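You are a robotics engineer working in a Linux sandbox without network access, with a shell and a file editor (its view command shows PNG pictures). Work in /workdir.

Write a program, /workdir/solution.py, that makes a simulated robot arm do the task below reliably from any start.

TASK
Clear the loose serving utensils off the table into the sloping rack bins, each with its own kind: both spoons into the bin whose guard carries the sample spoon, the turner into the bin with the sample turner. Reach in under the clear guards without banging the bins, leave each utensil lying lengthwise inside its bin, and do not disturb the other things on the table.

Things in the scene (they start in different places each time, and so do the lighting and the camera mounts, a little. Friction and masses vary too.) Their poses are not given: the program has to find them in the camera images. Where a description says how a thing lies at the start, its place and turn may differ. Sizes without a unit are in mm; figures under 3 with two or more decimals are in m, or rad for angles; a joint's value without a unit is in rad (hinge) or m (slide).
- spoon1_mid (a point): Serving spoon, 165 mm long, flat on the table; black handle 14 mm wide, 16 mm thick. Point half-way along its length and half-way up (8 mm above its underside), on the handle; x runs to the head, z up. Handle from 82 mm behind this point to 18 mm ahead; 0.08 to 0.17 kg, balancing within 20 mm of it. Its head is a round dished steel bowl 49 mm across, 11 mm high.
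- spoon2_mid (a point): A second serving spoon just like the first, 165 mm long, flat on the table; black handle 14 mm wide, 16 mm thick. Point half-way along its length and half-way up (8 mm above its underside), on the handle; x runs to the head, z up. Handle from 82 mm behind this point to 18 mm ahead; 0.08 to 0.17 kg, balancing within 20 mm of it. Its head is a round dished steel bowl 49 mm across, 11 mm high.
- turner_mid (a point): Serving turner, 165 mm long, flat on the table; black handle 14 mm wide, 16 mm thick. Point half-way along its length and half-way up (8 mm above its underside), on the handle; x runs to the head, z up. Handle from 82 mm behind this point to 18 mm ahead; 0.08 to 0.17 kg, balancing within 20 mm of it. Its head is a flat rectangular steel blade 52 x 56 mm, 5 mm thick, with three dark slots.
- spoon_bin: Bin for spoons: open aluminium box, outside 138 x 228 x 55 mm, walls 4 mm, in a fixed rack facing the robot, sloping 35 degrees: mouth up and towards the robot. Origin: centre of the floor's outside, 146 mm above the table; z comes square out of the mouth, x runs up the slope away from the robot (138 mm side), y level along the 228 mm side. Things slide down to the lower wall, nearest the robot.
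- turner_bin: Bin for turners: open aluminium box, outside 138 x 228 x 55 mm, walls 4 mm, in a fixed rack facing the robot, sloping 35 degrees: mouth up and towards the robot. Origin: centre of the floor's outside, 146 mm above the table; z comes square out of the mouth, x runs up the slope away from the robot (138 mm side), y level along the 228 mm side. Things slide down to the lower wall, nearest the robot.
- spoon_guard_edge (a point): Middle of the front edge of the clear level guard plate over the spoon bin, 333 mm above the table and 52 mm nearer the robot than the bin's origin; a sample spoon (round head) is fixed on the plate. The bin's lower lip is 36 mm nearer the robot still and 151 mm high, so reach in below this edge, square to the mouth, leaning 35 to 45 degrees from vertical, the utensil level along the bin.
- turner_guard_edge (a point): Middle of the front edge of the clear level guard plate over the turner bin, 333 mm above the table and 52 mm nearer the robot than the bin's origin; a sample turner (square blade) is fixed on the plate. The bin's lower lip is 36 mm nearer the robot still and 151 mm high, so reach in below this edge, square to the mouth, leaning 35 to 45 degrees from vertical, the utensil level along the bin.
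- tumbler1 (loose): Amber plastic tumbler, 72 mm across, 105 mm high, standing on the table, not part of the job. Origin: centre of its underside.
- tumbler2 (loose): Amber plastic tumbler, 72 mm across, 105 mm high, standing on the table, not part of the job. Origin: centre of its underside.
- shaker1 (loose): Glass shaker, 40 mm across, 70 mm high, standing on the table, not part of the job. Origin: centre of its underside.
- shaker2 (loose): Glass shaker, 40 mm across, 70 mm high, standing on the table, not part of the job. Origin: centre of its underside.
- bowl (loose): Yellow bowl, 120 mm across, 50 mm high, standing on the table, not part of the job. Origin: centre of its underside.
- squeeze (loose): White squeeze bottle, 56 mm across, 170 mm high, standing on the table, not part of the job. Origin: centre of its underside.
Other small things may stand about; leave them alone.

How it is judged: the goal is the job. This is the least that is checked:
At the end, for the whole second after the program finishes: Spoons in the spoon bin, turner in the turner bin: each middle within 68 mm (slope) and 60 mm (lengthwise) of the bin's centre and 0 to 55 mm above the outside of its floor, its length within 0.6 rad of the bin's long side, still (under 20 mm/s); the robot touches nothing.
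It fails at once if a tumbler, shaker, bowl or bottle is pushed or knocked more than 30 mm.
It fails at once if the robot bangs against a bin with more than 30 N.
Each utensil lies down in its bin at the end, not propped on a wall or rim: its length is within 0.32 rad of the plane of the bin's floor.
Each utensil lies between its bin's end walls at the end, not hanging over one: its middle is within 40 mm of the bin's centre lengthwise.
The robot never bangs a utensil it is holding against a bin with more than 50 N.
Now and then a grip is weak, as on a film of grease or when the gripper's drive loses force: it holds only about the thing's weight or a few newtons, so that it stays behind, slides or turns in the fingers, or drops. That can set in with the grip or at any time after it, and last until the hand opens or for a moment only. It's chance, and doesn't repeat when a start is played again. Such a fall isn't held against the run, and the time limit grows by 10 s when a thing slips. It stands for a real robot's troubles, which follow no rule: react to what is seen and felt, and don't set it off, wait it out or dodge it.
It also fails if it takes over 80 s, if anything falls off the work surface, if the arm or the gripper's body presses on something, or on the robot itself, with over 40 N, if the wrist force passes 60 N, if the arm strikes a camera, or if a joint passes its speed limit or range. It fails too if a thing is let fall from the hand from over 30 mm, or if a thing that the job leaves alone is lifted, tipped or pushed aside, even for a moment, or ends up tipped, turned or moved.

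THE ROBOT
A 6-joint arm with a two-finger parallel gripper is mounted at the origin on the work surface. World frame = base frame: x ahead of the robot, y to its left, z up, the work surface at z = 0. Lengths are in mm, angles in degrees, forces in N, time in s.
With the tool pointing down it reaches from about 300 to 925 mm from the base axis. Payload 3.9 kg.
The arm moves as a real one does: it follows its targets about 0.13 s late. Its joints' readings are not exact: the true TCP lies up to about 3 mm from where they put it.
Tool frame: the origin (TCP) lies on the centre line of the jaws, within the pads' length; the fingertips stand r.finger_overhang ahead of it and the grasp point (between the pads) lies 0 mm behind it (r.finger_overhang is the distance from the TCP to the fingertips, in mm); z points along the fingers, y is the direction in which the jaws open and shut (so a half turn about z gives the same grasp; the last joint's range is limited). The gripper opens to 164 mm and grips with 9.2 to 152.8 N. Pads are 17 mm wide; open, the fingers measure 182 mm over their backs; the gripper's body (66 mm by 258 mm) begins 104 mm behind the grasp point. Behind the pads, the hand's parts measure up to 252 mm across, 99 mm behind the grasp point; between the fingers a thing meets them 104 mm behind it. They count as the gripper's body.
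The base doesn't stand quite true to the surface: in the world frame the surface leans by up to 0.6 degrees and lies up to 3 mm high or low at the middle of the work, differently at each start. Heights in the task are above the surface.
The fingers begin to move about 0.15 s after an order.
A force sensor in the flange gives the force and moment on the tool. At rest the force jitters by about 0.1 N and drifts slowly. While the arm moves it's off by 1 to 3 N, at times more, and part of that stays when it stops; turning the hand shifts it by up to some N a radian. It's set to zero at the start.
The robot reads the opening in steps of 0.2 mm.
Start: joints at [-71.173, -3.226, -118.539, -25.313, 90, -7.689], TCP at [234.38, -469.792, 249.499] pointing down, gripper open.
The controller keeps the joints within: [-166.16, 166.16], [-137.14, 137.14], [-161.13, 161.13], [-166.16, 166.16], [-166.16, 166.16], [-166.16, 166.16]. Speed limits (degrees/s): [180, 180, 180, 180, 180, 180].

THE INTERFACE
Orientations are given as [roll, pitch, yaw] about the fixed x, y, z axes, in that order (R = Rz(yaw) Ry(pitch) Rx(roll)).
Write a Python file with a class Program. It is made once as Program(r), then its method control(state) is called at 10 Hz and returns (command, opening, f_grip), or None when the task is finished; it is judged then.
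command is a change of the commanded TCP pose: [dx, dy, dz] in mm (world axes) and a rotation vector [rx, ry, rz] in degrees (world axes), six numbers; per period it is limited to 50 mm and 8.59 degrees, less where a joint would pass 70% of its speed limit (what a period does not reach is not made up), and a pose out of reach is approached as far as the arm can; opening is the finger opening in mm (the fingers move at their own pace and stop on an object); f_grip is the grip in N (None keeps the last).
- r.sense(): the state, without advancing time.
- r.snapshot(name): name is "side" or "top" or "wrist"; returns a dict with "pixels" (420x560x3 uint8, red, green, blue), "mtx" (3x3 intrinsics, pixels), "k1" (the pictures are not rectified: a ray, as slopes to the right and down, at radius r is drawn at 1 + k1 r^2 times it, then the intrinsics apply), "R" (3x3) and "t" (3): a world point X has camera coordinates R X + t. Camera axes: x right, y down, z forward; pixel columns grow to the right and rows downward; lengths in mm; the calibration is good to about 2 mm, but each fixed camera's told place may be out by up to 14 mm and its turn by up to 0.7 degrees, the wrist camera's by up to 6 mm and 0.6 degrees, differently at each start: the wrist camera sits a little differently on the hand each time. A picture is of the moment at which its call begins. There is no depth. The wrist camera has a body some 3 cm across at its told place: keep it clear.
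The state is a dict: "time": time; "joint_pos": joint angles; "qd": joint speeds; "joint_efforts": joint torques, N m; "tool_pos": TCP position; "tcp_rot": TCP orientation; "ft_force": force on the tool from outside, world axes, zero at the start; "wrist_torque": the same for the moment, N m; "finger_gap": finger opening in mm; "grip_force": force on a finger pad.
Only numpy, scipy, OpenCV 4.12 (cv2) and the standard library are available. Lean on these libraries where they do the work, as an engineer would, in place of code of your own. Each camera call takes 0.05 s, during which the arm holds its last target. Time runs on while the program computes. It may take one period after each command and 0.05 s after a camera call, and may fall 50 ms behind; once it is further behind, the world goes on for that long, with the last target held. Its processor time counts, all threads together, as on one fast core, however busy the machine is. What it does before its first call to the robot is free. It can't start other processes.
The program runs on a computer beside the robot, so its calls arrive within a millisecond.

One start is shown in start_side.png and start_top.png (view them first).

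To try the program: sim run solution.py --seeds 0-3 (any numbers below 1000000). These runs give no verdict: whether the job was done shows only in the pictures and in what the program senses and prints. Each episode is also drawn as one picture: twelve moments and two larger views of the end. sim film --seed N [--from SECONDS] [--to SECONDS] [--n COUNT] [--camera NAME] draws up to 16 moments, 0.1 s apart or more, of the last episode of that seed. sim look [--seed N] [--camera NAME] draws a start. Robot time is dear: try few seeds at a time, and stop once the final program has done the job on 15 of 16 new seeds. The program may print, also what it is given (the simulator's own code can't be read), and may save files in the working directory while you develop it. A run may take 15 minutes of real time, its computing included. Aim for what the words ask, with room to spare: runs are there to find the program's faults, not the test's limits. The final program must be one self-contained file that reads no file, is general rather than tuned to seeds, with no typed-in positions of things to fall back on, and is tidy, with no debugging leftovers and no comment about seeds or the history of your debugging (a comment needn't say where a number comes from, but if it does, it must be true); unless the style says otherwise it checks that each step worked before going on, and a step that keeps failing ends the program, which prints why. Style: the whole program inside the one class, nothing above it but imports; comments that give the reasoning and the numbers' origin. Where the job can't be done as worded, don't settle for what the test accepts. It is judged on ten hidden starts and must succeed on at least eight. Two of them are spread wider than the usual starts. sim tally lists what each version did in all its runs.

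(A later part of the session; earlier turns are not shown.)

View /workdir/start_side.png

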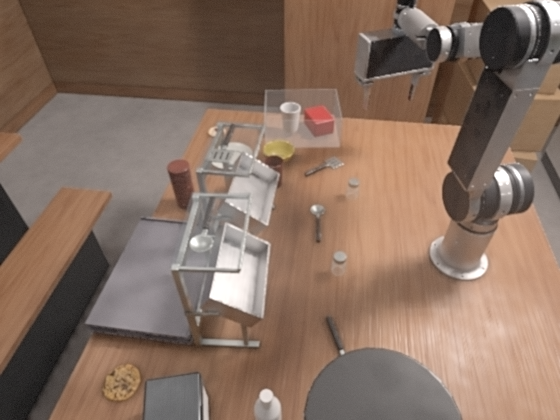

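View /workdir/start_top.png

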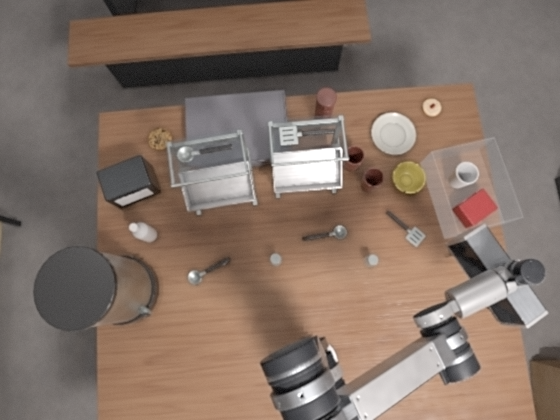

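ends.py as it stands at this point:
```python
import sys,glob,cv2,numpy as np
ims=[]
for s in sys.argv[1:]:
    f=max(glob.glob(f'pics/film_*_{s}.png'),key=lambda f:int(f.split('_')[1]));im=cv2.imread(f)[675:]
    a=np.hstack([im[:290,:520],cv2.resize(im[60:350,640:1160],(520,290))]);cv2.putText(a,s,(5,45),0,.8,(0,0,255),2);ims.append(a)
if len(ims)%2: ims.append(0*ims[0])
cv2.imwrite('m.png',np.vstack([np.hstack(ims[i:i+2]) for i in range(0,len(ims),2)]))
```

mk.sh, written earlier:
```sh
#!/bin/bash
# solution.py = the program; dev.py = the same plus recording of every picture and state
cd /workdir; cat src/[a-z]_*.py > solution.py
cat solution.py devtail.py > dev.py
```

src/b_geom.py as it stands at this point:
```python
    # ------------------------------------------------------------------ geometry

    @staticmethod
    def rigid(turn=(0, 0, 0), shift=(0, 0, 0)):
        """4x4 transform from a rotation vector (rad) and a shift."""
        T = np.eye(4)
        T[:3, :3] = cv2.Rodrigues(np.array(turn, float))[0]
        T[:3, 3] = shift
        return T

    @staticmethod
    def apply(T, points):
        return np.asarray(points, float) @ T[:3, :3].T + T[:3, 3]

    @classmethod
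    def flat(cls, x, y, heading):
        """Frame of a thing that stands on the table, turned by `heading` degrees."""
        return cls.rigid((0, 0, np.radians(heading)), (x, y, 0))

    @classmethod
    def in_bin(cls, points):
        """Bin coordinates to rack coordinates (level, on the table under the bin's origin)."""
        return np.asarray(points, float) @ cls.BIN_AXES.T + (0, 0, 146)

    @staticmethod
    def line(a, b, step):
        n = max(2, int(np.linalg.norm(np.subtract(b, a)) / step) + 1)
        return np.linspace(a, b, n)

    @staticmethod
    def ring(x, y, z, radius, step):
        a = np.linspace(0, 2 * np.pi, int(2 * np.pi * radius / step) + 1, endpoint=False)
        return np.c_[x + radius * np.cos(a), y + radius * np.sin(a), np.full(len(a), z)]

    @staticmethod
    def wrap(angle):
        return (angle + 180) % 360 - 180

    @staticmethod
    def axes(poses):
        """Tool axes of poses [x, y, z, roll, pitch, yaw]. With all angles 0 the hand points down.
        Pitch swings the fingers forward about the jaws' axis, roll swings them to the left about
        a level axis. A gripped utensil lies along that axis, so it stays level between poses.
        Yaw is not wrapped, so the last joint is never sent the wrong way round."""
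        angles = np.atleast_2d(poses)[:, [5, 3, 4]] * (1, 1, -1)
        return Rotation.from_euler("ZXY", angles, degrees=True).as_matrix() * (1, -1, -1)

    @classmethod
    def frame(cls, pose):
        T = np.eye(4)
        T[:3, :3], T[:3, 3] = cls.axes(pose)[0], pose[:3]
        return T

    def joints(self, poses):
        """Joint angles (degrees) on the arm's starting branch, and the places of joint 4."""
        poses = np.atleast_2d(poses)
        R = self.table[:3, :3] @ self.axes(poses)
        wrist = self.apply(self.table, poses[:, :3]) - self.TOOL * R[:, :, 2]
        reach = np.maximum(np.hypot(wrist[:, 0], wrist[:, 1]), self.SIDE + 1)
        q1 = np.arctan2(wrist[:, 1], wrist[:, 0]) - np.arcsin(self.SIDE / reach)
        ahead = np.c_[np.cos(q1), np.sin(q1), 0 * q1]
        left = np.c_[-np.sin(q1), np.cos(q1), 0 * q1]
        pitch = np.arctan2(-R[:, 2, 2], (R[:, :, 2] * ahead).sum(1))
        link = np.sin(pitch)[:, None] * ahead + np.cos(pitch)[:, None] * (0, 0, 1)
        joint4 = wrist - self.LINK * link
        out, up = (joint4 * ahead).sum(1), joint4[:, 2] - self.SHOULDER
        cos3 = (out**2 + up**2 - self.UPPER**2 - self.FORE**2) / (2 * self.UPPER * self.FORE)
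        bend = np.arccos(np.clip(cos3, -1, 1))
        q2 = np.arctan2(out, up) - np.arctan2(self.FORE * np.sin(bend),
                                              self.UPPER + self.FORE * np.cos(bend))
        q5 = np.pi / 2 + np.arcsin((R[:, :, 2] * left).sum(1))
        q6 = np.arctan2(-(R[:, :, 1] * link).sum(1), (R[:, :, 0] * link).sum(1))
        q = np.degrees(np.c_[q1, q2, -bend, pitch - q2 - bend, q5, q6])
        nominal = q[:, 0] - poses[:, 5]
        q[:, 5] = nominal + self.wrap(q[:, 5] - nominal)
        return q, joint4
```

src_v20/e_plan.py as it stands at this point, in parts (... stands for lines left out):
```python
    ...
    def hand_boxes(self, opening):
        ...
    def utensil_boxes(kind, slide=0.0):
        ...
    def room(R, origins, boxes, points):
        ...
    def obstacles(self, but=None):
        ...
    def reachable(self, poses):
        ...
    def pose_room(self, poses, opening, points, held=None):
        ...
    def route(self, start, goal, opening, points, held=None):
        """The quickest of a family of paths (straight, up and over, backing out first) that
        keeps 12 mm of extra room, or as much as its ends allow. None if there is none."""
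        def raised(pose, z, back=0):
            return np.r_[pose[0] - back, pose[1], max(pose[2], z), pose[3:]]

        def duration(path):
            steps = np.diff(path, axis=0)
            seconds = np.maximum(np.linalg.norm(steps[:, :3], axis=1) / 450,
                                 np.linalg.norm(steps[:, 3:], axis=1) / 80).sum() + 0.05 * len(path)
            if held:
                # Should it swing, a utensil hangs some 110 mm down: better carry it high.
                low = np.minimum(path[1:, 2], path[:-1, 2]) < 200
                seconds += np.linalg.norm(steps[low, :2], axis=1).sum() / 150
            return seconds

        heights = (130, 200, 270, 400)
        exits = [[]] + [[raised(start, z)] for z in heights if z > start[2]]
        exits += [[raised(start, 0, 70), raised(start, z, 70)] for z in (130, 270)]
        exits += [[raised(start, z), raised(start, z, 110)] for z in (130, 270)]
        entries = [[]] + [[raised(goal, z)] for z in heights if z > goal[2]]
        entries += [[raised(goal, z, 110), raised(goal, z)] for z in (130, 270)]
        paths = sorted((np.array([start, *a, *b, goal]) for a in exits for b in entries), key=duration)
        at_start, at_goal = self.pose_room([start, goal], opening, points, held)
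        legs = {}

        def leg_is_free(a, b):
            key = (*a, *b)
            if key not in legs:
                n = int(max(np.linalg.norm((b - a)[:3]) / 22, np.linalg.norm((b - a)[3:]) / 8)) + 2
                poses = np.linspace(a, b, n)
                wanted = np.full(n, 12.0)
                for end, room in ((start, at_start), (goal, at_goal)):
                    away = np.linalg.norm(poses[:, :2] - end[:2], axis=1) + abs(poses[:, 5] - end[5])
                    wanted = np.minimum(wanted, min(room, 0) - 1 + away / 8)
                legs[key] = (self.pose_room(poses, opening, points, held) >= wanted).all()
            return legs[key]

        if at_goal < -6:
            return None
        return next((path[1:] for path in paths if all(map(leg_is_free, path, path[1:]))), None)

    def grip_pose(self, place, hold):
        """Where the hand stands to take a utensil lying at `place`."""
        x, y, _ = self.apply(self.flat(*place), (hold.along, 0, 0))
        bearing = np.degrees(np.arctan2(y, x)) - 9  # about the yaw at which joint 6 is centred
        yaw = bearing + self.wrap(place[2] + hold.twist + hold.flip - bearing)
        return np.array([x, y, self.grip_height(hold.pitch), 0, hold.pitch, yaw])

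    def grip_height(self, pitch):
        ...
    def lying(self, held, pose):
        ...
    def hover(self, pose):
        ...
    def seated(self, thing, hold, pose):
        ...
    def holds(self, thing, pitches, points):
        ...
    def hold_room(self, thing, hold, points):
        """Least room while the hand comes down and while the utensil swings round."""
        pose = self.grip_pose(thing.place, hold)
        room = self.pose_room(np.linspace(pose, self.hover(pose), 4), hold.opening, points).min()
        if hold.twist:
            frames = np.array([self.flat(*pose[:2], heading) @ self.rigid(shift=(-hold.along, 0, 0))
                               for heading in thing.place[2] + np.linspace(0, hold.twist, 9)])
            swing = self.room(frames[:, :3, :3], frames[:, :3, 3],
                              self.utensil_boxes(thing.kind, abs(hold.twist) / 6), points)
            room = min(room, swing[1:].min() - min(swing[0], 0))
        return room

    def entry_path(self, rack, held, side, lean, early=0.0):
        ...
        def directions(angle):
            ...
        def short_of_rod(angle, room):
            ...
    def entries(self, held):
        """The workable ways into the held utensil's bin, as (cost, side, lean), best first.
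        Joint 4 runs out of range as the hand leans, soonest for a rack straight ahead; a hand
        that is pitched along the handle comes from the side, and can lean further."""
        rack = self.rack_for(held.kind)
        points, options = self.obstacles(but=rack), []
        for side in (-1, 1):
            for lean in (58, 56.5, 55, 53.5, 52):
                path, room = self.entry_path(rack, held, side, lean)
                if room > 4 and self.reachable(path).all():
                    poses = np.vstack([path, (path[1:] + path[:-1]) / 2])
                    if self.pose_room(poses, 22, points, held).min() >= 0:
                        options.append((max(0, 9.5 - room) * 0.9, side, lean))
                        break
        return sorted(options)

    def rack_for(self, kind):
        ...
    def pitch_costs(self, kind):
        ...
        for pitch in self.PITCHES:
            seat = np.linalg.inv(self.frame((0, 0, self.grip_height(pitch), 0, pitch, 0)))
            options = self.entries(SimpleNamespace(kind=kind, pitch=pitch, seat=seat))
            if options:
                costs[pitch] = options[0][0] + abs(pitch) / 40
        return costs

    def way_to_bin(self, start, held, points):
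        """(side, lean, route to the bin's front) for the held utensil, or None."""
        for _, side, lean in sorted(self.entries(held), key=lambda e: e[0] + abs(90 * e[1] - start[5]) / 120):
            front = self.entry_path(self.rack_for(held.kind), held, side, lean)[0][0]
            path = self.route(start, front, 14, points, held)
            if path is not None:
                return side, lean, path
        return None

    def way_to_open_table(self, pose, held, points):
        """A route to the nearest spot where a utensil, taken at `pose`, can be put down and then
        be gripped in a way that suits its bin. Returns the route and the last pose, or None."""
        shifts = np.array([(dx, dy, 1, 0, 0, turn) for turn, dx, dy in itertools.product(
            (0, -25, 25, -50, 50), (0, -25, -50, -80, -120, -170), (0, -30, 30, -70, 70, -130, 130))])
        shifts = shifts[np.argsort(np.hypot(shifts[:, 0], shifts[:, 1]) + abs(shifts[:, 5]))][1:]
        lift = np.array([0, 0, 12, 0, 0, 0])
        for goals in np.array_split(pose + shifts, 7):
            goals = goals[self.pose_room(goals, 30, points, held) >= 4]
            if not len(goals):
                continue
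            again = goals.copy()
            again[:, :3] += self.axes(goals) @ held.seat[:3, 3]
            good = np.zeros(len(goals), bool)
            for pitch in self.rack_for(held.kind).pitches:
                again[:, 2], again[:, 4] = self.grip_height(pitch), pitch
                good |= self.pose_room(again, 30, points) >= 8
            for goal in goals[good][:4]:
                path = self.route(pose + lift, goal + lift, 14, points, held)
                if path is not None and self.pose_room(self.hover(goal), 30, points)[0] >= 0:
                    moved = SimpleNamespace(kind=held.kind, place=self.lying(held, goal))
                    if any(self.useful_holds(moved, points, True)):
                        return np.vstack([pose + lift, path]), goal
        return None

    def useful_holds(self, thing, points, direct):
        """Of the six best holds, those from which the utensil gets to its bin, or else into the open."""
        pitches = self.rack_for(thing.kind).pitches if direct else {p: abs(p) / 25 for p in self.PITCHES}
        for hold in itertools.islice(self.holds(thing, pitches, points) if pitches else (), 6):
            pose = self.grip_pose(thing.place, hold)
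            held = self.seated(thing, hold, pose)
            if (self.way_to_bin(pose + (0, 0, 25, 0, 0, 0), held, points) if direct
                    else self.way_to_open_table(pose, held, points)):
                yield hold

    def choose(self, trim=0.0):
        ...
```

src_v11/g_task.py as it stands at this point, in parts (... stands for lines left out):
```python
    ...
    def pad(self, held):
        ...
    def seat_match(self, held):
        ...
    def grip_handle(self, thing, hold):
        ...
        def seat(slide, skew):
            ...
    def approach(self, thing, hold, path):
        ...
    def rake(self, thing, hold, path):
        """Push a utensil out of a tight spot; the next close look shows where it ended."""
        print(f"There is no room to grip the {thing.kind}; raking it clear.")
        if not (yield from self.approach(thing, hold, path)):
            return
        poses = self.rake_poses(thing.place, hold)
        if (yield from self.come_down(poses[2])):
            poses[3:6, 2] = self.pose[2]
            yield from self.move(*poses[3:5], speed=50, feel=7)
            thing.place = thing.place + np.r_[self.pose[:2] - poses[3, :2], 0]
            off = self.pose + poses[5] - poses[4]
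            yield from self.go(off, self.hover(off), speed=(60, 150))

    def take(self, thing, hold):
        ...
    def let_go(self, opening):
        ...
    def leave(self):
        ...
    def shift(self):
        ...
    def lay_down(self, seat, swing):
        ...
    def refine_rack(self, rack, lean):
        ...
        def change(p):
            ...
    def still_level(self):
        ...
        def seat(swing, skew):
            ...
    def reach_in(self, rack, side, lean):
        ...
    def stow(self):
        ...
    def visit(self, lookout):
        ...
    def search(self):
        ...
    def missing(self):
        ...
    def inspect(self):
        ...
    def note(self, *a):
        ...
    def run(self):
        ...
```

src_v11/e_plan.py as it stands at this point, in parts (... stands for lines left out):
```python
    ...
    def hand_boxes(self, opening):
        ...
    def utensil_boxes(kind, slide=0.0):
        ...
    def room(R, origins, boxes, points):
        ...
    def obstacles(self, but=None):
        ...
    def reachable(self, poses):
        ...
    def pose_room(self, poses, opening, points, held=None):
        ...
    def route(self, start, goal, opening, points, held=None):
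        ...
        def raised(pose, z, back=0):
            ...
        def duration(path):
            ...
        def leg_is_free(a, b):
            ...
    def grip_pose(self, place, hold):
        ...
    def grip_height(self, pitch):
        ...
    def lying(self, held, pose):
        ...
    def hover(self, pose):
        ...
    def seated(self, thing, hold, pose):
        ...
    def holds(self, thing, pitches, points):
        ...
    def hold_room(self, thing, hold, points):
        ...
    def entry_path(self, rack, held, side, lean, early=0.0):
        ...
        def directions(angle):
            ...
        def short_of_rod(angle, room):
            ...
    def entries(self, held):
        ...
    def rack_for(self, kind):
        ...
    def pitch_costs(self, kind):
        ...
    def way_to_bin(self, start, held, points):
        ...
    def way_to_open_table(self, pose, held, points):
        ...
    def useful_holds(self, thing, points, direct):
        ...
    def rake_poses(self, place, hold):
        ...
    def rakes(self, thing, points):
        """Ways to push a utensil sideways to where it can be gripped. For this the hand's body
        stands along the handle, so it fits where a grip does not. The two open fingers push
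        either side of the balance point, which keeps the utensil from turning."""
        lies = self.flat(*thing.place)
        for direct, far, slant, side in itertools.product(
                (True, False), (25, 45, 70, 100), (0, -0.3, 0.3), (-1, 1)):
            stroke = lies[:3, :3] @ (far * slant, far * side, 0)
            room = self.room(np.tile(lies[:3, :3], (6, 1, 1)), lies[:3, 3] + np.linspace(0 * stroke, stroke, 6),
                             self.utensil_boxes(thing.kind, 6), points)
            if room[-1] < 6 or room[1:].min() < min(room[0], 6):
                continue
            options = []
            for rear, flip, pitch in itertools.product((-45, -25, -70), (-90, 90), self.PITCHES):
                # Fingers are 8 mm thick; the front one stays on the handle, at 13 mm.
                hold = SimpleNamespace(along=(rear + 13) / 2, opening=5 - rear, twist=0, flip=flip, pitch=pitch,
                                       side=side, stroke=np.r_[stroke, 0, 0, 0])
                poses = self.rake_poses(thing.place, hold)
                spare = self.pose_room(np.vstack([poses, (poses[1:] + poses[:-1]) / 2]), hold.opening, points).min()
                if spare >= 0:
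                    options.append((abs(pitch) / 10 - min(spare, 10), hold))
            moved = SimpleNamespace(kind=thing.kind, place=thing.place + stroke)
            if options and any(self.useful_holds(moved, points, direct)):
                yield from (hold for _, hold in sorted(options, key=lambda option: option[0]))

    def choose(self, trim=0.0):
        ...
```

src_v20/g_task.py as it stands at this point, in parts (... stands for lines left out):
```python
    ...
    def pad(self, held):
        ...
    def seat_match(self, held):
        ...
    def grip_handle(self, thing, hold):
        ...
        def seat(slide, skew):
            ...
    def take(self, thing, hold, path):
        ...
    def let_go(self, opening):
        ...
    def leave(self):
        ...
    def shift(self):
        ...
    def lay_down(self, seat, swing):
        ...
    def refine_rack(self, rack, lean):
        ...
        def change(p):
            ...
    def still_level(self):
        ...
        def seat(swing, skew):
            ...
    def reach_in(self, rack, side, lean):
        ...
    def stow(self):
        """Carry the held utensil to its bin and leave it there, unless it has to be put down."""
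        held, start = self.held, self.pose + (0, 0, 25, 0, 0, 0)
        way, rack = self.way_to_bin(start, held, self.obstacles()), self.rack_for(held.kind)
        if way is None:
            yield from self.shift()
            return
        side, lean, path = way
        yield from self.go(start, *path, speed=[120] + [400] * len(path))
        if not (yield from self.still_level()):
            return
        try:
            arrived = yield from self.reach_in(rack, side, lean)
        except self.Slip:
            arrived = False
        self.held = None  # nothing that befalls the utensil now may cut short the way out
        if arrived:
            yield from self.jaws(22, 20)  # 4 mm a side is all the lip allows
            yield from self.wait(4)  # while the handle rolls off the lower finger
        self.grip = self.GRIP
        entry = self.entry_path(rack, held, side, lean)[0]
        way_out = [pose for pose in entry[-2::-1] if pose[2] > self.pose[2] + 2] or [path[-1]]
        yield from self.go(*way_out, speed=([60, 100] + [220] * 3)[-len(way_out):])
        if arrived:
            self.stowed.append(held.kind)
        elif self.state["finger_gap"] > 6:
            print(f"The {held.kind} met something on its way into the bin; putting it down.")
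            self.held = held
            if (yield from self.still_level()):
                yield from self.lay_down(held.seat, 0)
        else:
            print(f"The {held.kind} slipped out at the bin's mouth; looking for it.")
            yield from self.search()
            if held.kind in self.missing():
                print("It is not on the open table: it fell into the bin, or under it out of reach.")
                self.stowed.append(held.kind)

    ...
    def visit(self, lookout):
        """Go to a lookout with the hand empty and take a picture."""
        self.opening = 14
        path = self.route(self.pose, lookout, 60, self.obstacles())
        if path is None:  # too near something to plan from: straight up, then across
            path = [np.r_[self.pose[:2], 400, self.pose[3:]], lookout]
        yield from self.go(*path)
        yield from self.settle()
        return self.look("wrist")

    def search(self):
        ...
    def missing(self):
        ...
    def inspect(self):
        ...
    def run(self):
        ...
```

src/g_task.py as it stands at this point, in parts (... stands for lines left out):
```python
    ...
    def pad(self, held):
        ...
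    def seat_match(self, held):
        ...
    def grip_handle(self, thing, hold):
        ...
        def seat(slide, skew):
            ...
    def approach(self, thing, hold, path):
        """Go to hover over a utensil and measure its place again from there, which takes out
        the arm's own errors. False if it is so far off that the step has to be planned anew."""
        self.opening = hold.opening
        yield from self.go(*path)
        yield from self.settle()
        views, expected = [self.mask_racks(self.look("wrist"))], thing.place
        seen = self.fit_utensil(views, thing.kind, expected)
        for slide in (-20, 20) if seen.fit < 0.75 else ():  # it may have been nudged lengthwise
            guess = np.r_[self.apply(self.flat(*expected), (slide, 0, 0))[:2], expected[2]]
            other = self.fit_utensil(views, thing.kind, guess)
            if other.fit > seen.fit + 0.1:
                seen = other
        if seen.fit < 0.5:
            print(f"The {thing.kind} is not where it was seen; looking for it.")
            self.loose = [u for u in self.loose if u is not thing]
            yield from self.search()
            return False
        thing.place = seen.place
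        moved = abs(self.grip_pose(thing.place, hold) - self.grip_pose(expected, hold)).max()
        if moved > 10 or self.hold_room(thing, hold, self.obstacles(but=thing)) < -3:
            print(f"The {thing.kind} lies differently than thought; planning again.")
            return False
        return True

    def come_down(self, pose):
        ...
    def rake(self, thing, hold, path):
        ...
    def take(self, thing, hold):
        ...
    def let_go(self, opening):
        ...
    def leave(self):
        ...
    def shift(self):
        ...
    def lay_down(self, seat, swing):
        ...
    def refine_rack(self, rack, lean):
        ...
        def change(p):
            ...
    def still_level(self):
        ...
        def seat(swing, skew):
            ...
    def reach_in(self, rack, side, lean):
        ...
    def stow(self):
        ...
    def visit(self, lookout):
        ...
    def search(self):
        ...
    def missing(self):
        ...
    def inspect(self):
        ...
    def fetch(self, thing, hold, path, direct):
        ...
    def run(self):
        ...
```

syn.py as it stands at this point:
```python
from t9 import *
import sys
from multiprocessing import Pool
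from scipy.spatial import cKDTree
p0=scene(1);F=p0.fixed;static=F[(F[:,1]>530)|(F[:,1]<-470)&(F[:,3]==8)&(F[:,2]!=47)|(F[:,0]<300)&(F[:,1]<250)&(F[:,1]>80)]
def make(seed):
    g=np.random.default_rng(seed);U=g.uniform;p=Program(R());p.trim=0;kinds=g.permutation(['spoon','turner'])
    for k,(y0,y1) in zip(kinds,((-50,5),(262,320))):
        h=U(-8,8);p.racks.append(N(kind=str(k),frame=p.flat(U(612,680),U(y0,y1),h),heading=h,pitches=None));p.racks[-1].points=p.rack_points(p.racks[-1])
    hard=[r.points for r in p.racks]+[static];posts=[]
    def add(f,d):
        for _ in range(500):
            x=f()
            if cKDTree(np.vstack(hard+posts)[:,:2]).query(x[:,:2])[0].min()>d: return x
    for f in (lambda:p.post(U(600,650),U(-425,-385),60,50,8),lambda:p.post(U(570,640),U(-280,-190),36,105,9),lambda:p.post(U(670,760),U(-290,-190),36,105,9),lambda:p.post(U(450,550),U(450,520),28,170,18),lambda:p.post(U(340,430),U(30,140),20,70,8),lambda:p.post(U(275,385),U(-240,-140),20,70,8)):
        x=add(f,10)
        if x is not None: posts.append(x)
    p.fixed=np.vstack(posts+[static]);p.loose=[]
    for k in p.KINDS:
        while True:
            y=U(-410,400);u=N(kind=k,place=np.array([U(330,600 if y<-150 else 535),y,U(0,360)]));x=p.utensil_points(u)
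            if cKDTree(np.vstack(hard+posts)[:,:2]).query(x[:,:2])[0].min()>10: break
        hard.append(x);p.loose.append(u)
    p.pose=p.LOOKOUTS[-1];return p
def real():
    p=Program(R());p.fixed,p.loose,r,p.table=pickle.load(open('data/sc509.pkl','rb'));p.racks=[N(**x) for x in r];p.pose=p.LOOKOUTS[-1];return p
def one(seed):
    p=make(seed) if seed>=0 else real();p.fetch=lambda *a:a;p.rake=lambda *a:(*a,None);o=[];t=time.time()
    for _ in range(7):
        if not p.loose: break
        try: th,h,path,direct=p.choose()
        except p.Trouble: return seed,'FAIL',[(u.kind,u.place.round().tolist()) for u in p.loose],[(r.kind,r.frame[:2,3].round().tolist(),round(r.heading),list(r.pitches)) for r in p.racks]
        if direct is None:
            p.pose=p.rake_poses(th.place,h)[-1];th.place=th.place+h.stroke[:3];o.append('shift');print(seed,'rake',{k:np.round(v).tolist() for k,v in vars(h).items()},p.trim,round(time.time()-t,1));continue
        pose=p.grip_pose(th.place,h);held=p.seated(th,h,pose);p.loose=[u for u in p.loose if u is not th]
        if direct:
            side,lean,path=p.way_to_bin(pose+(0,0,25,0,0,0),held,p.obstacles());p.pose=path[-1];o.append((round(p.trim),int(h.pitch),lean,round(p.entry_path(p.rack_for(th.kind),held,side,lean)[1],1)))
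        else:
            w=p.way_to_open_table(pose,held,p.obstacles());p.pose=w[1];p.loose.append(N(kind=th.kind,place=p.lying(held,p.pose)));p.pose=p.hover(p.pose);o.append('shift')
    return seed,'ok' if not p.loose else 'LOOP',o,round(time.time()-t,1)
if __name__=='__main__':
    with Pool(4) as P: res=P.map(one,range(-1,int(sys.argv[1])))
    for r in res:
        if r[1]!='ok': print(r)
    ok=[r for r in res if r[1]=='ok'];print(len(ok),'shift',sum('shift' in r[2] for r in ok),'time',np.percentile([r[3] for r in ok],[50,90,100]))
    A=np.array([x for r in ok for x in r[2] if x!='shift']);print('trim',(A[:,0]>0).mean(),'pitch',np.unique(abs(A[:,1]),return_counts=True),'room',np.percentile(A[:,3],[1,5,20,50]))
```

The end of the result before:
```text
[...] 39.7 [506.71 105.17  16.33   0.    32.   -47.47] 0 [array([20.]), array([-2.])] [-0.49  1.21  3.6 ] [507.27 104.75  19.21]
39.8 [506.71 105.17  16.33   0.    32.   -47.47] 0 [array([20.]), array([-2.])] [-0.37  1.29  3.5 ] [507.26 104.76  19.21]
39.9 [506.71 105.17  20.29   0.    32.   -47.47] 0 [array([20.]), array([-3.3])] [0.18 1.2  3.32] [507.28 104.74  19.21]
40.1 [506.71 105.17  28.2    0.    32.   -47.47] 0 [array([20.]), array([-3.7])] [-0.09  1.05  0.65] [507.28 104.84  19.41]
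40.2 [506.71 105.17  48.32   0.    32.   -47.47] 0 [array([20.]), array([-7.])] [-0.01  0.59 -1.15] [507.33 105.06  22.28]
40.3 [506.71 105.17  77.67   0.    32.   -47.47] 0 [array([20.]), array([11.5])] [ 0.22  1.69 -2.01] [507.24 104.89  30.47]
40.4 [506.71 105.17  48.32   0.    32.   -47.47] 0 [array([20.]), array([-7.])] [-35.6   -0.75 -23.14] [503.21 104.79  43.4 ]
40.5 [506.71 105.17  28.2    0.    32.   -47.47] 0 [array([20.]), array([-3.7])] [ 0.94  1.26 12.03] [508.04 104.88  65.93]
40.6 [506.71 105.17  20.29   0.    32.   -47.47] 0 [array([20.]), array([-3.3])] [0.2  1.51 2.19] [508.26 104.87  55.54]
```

```bash
cd /workdir && python3 - <<'E'
def edit(f,*pairs):
    s=open(f).read()
    for a,b in pairs:
        assert s.count(a)==1,(f,a,s.count(a))
        s=s.replace(a,b)
    open(f,'w').write(s)
edit('src/b_geom.py',
('''    @staticmethod
    def ring(''','''    @staticmethod
    def along(path, step):
        """Poses along a polyline, at most `step` mm apart; a degree counts as 2.75 mm, which is
        about what it moves the corners of the hand."""
        def count(a, b):
            return int(max(np.linalg.norm((b - a)[:3]), 2.75 * np.linalg.norm((b - a)[3:])) / step) + 1
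        return np.vstack([np.linspace(a, b, count(a, b), endpoint=False) for a, b in zip(path, path[1:])]
                         + [path[-1]])

    @staticmethod
    def ring('''))
f='src/e_plan.py';s=open(f).read()
a=s.index("        at_start, at_goal = self.pose_room(");b=s.index("    def grip_pose(")
s=s[:a]+'''        ends = np.minimum(self.pose_room([start, goal], opening, points, held), 0)
        legs = {}

        def is_free(path, extra):
            """Tried coarsely, then finely if it is a close thing."""
            for step in (22, 6):
                poses = self.along(path, step)
                room, wanted = self.pose_room(poses, opening, points, held), extra
                for end, at_end in zip((start, goal), ends):
                    away = np.linalg.norm(poses[:, :2] - end[:2], axis=1) + abs(poses[:, 5] - end[5])
                    wanted = np.minimum(wanted, at_end - 0.5 + away / 8)
                if (room < wanted).any() or room.min() >= 12:
                    break
            return (room >= wanted).all()

        def leg_is_free(a, b):
            if (*a, *b) not in legs:
                legs[(*a, *b)] = is_free([a, b], 12)
            return legs[(*a, *b)]

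        if ends[1] < -4:
            return None
        for path in paths:
            # The arm cuts corners, so the path is also tried as it will be driven.
            if all(map(leg_is_free, path, path[1:])) and is_free(self.timed(path, 450), 2):
                return path[1:]
        return None

'''+s[b:]
open(f,'w').write(s)
edit(f,
('''        exits += [[raised(start, z), raised(start, z, 110)] for z in (130, 270)]
''','''        exits += [[raised(start, z), raised(start, z, 110)] for z in (130, 270)]
        if start[4]:
            exits += [[self.hover(start), raised(self.hover(start), z)] for z in (130, 270)]
'''),
("np.linspace(pose, self.hover(pose), 4), hold.opening","self.along([pose, self.hover(pose)], 7), hold.opening"),
('''    def way_to_bin(self, start, held, points):
        """(side, lean, route to the bin's front) for the held utensil, or None."""
        for _, side, lean in sorted(self.entries(held), key=lambda e: e[0] + abs(90 * e[1] - start[5]) / 120):
            front = self.entry_path(self.rack_for(held.kind), held, side, lean)[0][0]
            path = self.route(start, front, 14, points, held)
            if path is not None:
                return side, lean, path
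        return None
''','''    def lift_off(self, pose, held, points):
        """The first 25 mm off the table: straight up if that takes the hand no nearer to
        anything, or else the way it came. None if neither will do."""
        for lifted in (pose + (0, 0, 25, 0, 0, 0), (pose + self.hover(pose)) / 2):
            room = self.pose_room(self.along([pose, lifted], 5), 14, points, held)
            if room.min() >= min(room[0], 0) - 0.5:
                return lifted
        return None

    def way_to_bin(self, pose, held, points):
        """(side, lean, route to the bin's front) for a utensil taken at `pose`, or None."""
        lifted = self.lift_off(pose, held, points)
        if lifted is None:
            return None
        for _, side, lean in sorted(self.entries(held), key=lambda e: e[0] + abs(90 * e[1] - pose[5]) / 120):
            front = self.entry_path(self.rack_for(held.kind), held, side, lean)[0][0]
            path = self.route(lifted, front, 14, points, held)
            if path is not None:
                return side, lean, np.vstack([lifted, path])
        return None
'''),
('''        shifts = np.array([(dx, dy, 1,''','''        lifted = self.lift_off(pose, held, points)
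        if lifted is None:
            return None
        shifts = np.array([(dx, dy, 1,'''),
("        lift = np.array([0, 0, 12, 0, 0, 0])\n",""),
('''                path = self.route(pose + lift, goal + lift, 14, points, held)
                if path is not None and self.pose_room(self.hover(goal), 30, points)[0] >= 0:
                    moved = SimpleNamespace(kind=held.kind, place=self.lying(held, goal))
                    if any(self.useful_holds(moved, points, True)):
                        return np.vstack([pose + lift, path]), goal
''','''                above = goal + (0, 0, 12, 0, 0, 0)
                if self.pose_room(self.along([above, goal, self.hover(goal)], 7), 30, points).min() < 0:
                    continue
                path = self.route(lifted, above, 14, points, held)
                moved = SimpleNamespace(kind=held.kind, place=self.lying(held, goal))
                if path is not None and any(self.useful_holds(moved, points, True)):
                    return np.vstack([lifted, path]), goal
'''),
('''            if (self.way_to_bin(pose + (0, 0, 25, 0, 0, 0), held, points) if direct
                    else self.way_to_open_table(pose, held, points)):''','''            if (self.way_to_bin if direct else self.way_to_open_table)(pose, held, points):'''),
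('''                poses = self.rake_poses(thing.place, hold)
                spare = self.pose_room(np.vstack([poses, (poses[1:] + poses[:-1]) / 2]), hold.opening, points).min()
''','''                poses = self.along(self.rake_poses(thing.place, hold), 9)
                spare = self.pose_room(poses, hold.opening, points).min()
'''),
('''            room = self.room(np.tile(lies[:3, :3], (6, 1, 1)), lies[:3, 3] + np.linspace(0 * stroke, stroke, 6),
                             self.utensil_boxes(thing.kind, 6), points)''','''            swept = lies[:3, 3] + np.linspace(0 * stroke, stroke, 6)
            room = self.room(lies[:3, :3], swept, self.utensil_boxes(thing.kind, 6), points)'''),
('''                hold = SimpleNamespace(along=(rear + 13) / 2, opening=5 - rear, twist=0, flip=flip, pitch=pitch,
                                       side=side, stroke''','''                hold = SimpleNamespace(along=(rear + 13) / 2, opening=5 - rear, twist=0, flip=flip,
                                       pitch=pitch, side=side, stroke'''),
('''                    poses = np.vstack([path, (path[1:] + path[:-1]) / 2])
                    if self.pose_room(poses, 22, points, held).min() >= 0:''','''                    if self.pose_room(self.along(path, 30), 22, points, held).min() >= 0:'''))
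edit('src/g_task.py',
('''        held, start = self.held, self.pose + (0, 0, 25, 0, 0, 0)
        way, rack = self.way_to_bin(start, held, self.obstacles()), self.rack_for(held.kind)''','''        held, rack = self.held, self.rack_for(self.held.kind)
        way = self.way_to_bin(self.pose, held, self.obstacles())'''),
("yield from self.go(start, *path, speed=[120] + [400] * len(path))","yield from self.go(*path, speed=[120] + [400] * (len(path) - 1))"),
("        if moved > 10 or self.hold_room(thing, hold, self.obstacles(but=thing)) < -3:","        # Up to 3 mm of the margins may go, unless they have been trimmed already.\n        if moved > 10 or self.hold_room(thing, hold, self.obstacles(but=thing)) < self.trim / 2 - 3:"),
('''        path = self.route(self.pose, lookout, 60, self.obstacles())
        if path is None:  # too near something to plan from: straight up, then across
            path = [np.r_[self.pose[:2], 400, self.pose[3:]], lookout]
''','''        path = self.route(self.pose, lookout, max(self.state["finger_gap"], 14), self.obstacles())
        if path is None:  # too near something to plan from: back along the fingers, up and across
            back = self.hover(self.pose)
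            path = [back, np.r_[back[:2], 400, back[3:]], lookout]
'''))
s=open('syn.py').read()
s=s.replace("p.way_to_bin(pose+(0,0,25,0,0,0),held,p.obstacles());","p.way_to_bin(pose,held,p.obstacles());worst.append(p.pose_room(p.along(p.timed([pose,*path],[120]+[400]*(len(path)-1)),3),14,p.obstacles(),held).min());")
s=s.replace("o=[];t=time.time()","o=[];t=time.time();worst=[]").replace("        if direct is None:","        worst.append(p.pose_room(p.along(p.timed([p.pose,*path],450),3),h.opening,p.obstacles()).min())\n        if direct is None:")
s=s.replace("o,round(time.time()-t,1)\n","o,round(time.time()-t,1),min(worst)\n")+"    print('worst',np.sort([r[4] for r in ok])[:12])\n"
open('syn.py','w').write(s)
E
export OMP_NUM_THREADS=1 OPENBLAS_NUM_THREADS=1; time python3 syn.py 200; python3 -c "
from syn import *
print(one(-1))"
```

```text
-1 rake {'along': -6.0, 'opening': 30, 'twist': 0, 'flip': 90, 'pitch': 32, 'side': -1, 'stroke': [-24.0, 8.0, 0.0, 0.0, 0.0, 0.0]} 0.0 1.2
11 rake {'along': -28.0, 'opening': 75, 'twist': 0, 'flip': 90, 'pitch': -12, 'side': -1, 'stroke': [-24.0, -8.0, 0.0, 0.0, 0.0, 0.0]} 0.0 0.9
77 rake {'along': -28.0, 'opening': 75, 'twist': 0, 'flip': -90, 'pitch': 32, 'side': 1, 'stroke': [-25.0, -3.0, 0.0, 0.0, 0.0, 0.0]} 5.1 12.6
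84 rake {'along': -16.0, 'opening': 50, 'twist': 0, 'flip': -90, 'pitch': 32, 'side': 1, 'stroke': [-24.0, -8.0, 0.0, 0.0, 0.0, 0.0]} 0.0 1.1
194 rake {'along': -16.0, 'opening': 50, 'twist': 0, 'flip': 90, 'pitch': 32, 'side': -1, 'stroke': [-23.0, -10.0, 0.0, 0.0, 0.0, 0.0]} 0.0 1.2
195 rake {'along': -6.0, 'opening': 30, 'twist': 0, 'flip': 90, 'pitch': 22, 'side': -1, 'stroke': [-24.0, -7.0, 0.0, 0.0, 0.0, 0.0]} 0.0 1.0
38 rake {'along': -6.0, 'opening': 30, 'twist': 0, 'flip': -90, 'pitch': 22, 'side': 1, 'stroke': [-25.0, -4.0, 0.0, 0.0, 0.0, 0.0]} 0.0 1.2
47 rake {'along': -6.0, 'opening': 30, 'twist': 0, 'flip': -90, 'pitch': -22, 'side': 1, 'stroke': [43.0, -15.0, 0.0, 0.0, 0.0, 0.0]} 5.1 18.9
47 rake {'along': -6.0, 'opening': 30, 'twist': 0, 'flip': -90, 'pitch': -32, 'side': 1, 'stroke': [24.0, -8.0, 0.0, 0.0, 0.0, 0.0]} 0.0 21.4
127 rake {'along': -6.0, 'opening': 30, 'twist': 0, 'flip': 90, 'pitch': 32, 'side': -1, 'stroke': [-23.0, -9.0, 0.0, 0.0, 0.0, 0.0]} 0.0 1.1
176 rake {'along': -28.0, 'opening': 75, 'twist': 0, 'flip': -90, 'pitch': 0, 'side': -1, 'stroke': [25.0, 0.0, 0.0, 0.0, 0.0, 0.0]} 1.7 3.5
15 rake {'along': -28.0, 'opening': 75, 'twist': 0, 'flip': -90, 'pitch': 0, 'side': -1, 'stroke': [22.0, -12.0, 0.0, 0.0, 0.0, 0.0]} 0.0 1.3
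93 rake {'along': -28.0, 'opening': 75, 'twist': 0, 'flip': 90, 'pitch': 12, 'side': 1, 'stroke': [24.0, -6.0, 0.0, 0.0, 0.0, 0.0]} 0.0 4.6
(10, 'FAIL', [('spoon', [384.0, 76.0, 54.0])], [('turner', [668.0, -42.0], -5, [0, -12, 12, -22, 22, -32, 32]), ('spoon', [621.0, 302.0], 0, [0, -12, 12, -22, 22])])
(49, 'FAIL', [('spoon', [508.0, 59.0, 245.0])], [('turner', [639.0, -16.0], 1, [-12, 12, -22, 22, -32, 32]), ('spoon', [613.0, 307.0], 2, [0, -12, 12, -22, 22])])
(146, 'FAIL', [('turner', [438.0, 79.0, 91.0])], [('spoon', [641.0, -31.0], -2, [-12, 12, -22, 22, -32, 32]), ('turner', [623.0, 269.0], 6, [0, -12, 12, -22, 22, -32, 32])])
198 shift 24 time [ 0.8   1.33 22.4 ]
trim 0.008417508417508417 pitch (array([ 0., 12., 22., 32.]), array([173, 149, 217,  55])) room [ 4.4  7.6  9.3 10.2]
worst [-99.   -99.   -99.    -1.97  -1.13  -1.08  -0.96  -0.66  -0.44  -0.4   -0.32  -0.24]
-1 rake {'along': -6.0, 'opening': 30, 'twist': 0, 'flip': 90, 'pitch': 32, 'side': -1, 'stroke': [-24.0, 8.0, 0.0, 0.0, 0.0, 0.0]} 0.0 1.3
(-1, 'ok', [(0, 0, 58, np.float64(10.2)), (0, 0, 58, np.float64(10.2)), 'shift', (0, 32, 58, np.float64(7.6))], 1.5, np.float64(-0.21098194125542769))

real	1m35.197s
user	5m6.041s
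sys	0m0.282s
```

```bash
cd /workdir && ./mk.sh; awk 'length>112{print FNR": "length}' solution.py; sim run solution.py --seeds 509 | grep -v drawn
```

```text
seed 509: ran (54.37 s, 2.42 s of it while the program computed)
  peaks (forces smoothed over 0.04 s; joint_speed as a share of its limit): {'wrist_N': 6.43, 'joint_speed': 0.6}
  printed:
    There is no room to grip the turner; raking it clear.
    Done: handles lie lengthwise in both bins, and none is seen on the table.
1 run
```

```bash
cd /workdir && sim run solution.py --seeds 601-605 | grep -v drawn; python3 ends.py 509 601 602 603 604 605; sim tally | tail -1
```

View /workdir/m.png

```text
seed 601: ran (50.68 s, 1.58 s of it while the program computed)
  peaks (forces smoothed over 0.04 s; joint_speed as a share of its limit): {'wrist_N': 4.35, 'joint_speed': 0.58}
  printed:
    Done: handles lie lengthwise in both bins, and none is seen on the table.
seed 602: ran (51.93 s, 1.82 s of it while the program computed)
  peaks (forces smoothed over 0.04 s; joint_speed as a share of its limit): {'wrist_N': 4.13, 'joint_speed': 0.59}
  printed:
    Done: handles lie lengthwise in both bins, and none is seen on the table.
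seed 603: ran (53.58 s, 1.88 s of it while the program computed)
  peaks (forces smoothed over 0.04 s; joint_speed as a share of its limit): {'wrist_N': 5.34, 'joint_speed': 0.58}
  printed:
    Done: handles lie lengthwise in both bins, and none is seen on the table.
seed 604: ran (54.73 s, 2.13 s of it while the program computed)
  peaks (forces smoothed over 0.04 s; joint_speed as a share of its limit): {'wrist_N': 10.58, 'joint_speed': 0.59}
  printed:
    The grip on the spoon is not good; trying again.
    Done: handles lie lengthwise in both bins, and none is seen on the table.
seed 605: ran (51.89 s, 1.69 s of it while the program computed)
  peaks (forces smoothed over 0.04 s; joint_speed as a share of its limit): {'wrist_N': 4.49, 'joint_speed': 0.59}
  printed:
    Done: handles lie lengthwise in both bins, and none is seen on the table.
5 run
version 23, solution.py as it stands: 6 runs, on seeds 509,601-605; peak wrist force 11 N, highest fall 2 mm, largest shift of a thing to be left alone 0 mm
```

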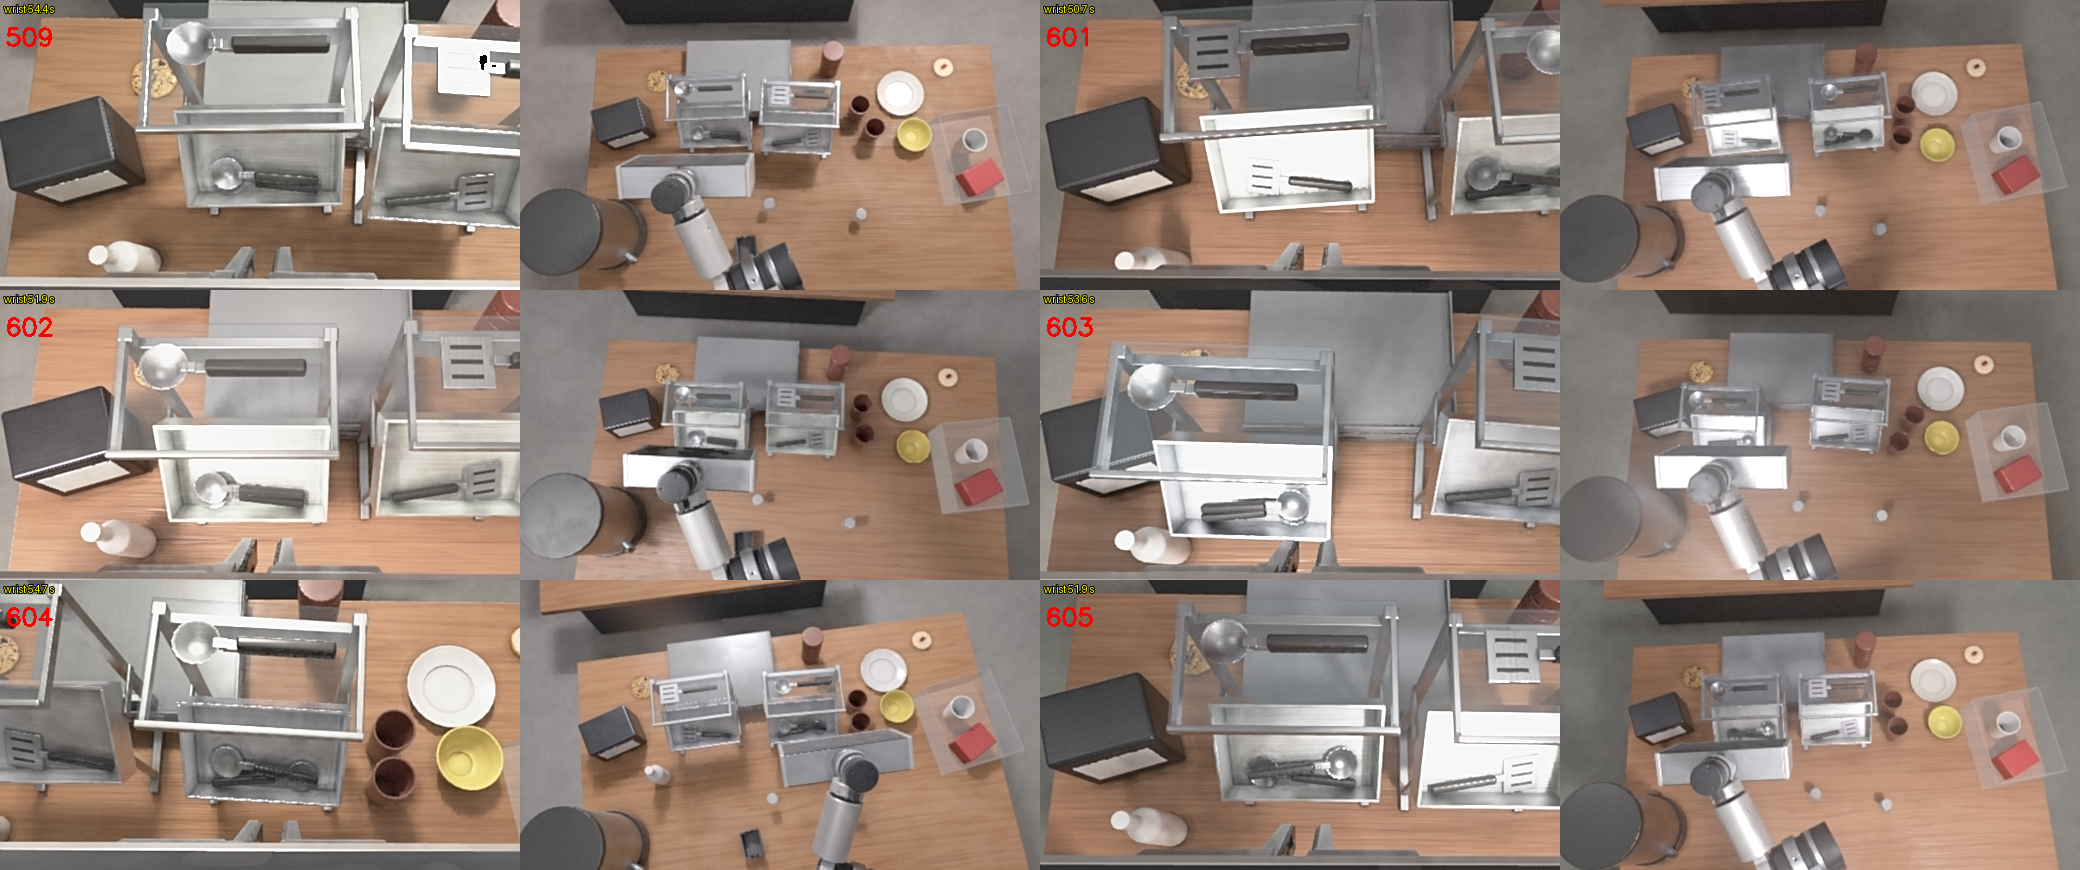

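```bash
cd /workdir && sim run solution.py --seeds 606-611 | grep -v drawn; python3 ends.py 606 607 608 609 610 611; sim tally | tail -1
```

View /workdir/m.png

```text
seed 606: ran (51.52 s, 2.02 s of it while the program computed)
  peaks (forces smoothed over 0.04 s; joint_speed as a share of its limit): {'wrist_N': 4.63, 'joint_speed': 0.59}
  printed:
    Done: handles lie lengthwise in both bins, and none is seen on the table.
seed 607: ran (51.35 s, 1.8 s of it while the program computed)
  peaks (forces smoothed over 0.04 s; joint_speed as a share of its limit): {'wrist_N': 6.45, 'joint_speed': 0.59}
  printed:
    Done: handles lie lengthwise in both bins, and none is seen on the table.
seed 608: ran (53.53 s, 2.28 s of it while the program computed)
  peaks (forces smoothed over 0.04 s; joint_speed as a share of its limit): {'wrist_N': 8.59, 'joint_speed': 0.59}
  printed:
    Done: handles lie lengthwise in both bins, and none is seen on the table.
seed 609: ran (51.74 s, 1.84 s of it while the program computed)
  peaks (forces smoothed over 0.04 s; joint_speed as a share of its limit): {'wrist_N': 3.72, 'joint_speed': 0.58}
  printed:
    Done: handles lie lengthwise in both bins, and none is seen on the table.
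seed 610: ran (50.55 s, 1.85 s of it while the program computed)
  peaks (forces smoothed over 0.04 s; joint_speed as a share of its limit): {'wrist_N': 4.67, 'joint_speed': 0.59}
  printed:
    Done: handles lie lengthwise in both bins, and none is seen on the table.
seed 611: ran (42.37 s, 2.87 s of it while the program computed)
  peaks (forces smoothed over 0.04 s; joint_speed as a share of its limit): {'wrist_N': 35.89, 'joint_speed': 0.45}
  printed:
    The grip on the turner is not good; trying again.
    The grip on the turner is not good; trying again.
    The grip on the turner is not good; trying again.
    The grip on the turner is not good; trying again.
    The grip on the turner is not good; trying again.
    The grip on the turner is not good; trying again.
    The grip on the turner is not good; trying again.
    The grip on the turner is not good; trying again.
    The grip on the turner is not good; trying again.
    The grip on the turner is not good; trying again.
    The grip on the turner is not good; trying again.
    The grip on the turner is not good; trying again.
    Stopped: too many attempts have failed.
6 run
version 23, solution.py as it stands: 12 runs, on seeds 509,601-611; peak wrist force 36 N, highest fall 2 mm, largest shift of a thing to be left alone 0 mm
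```

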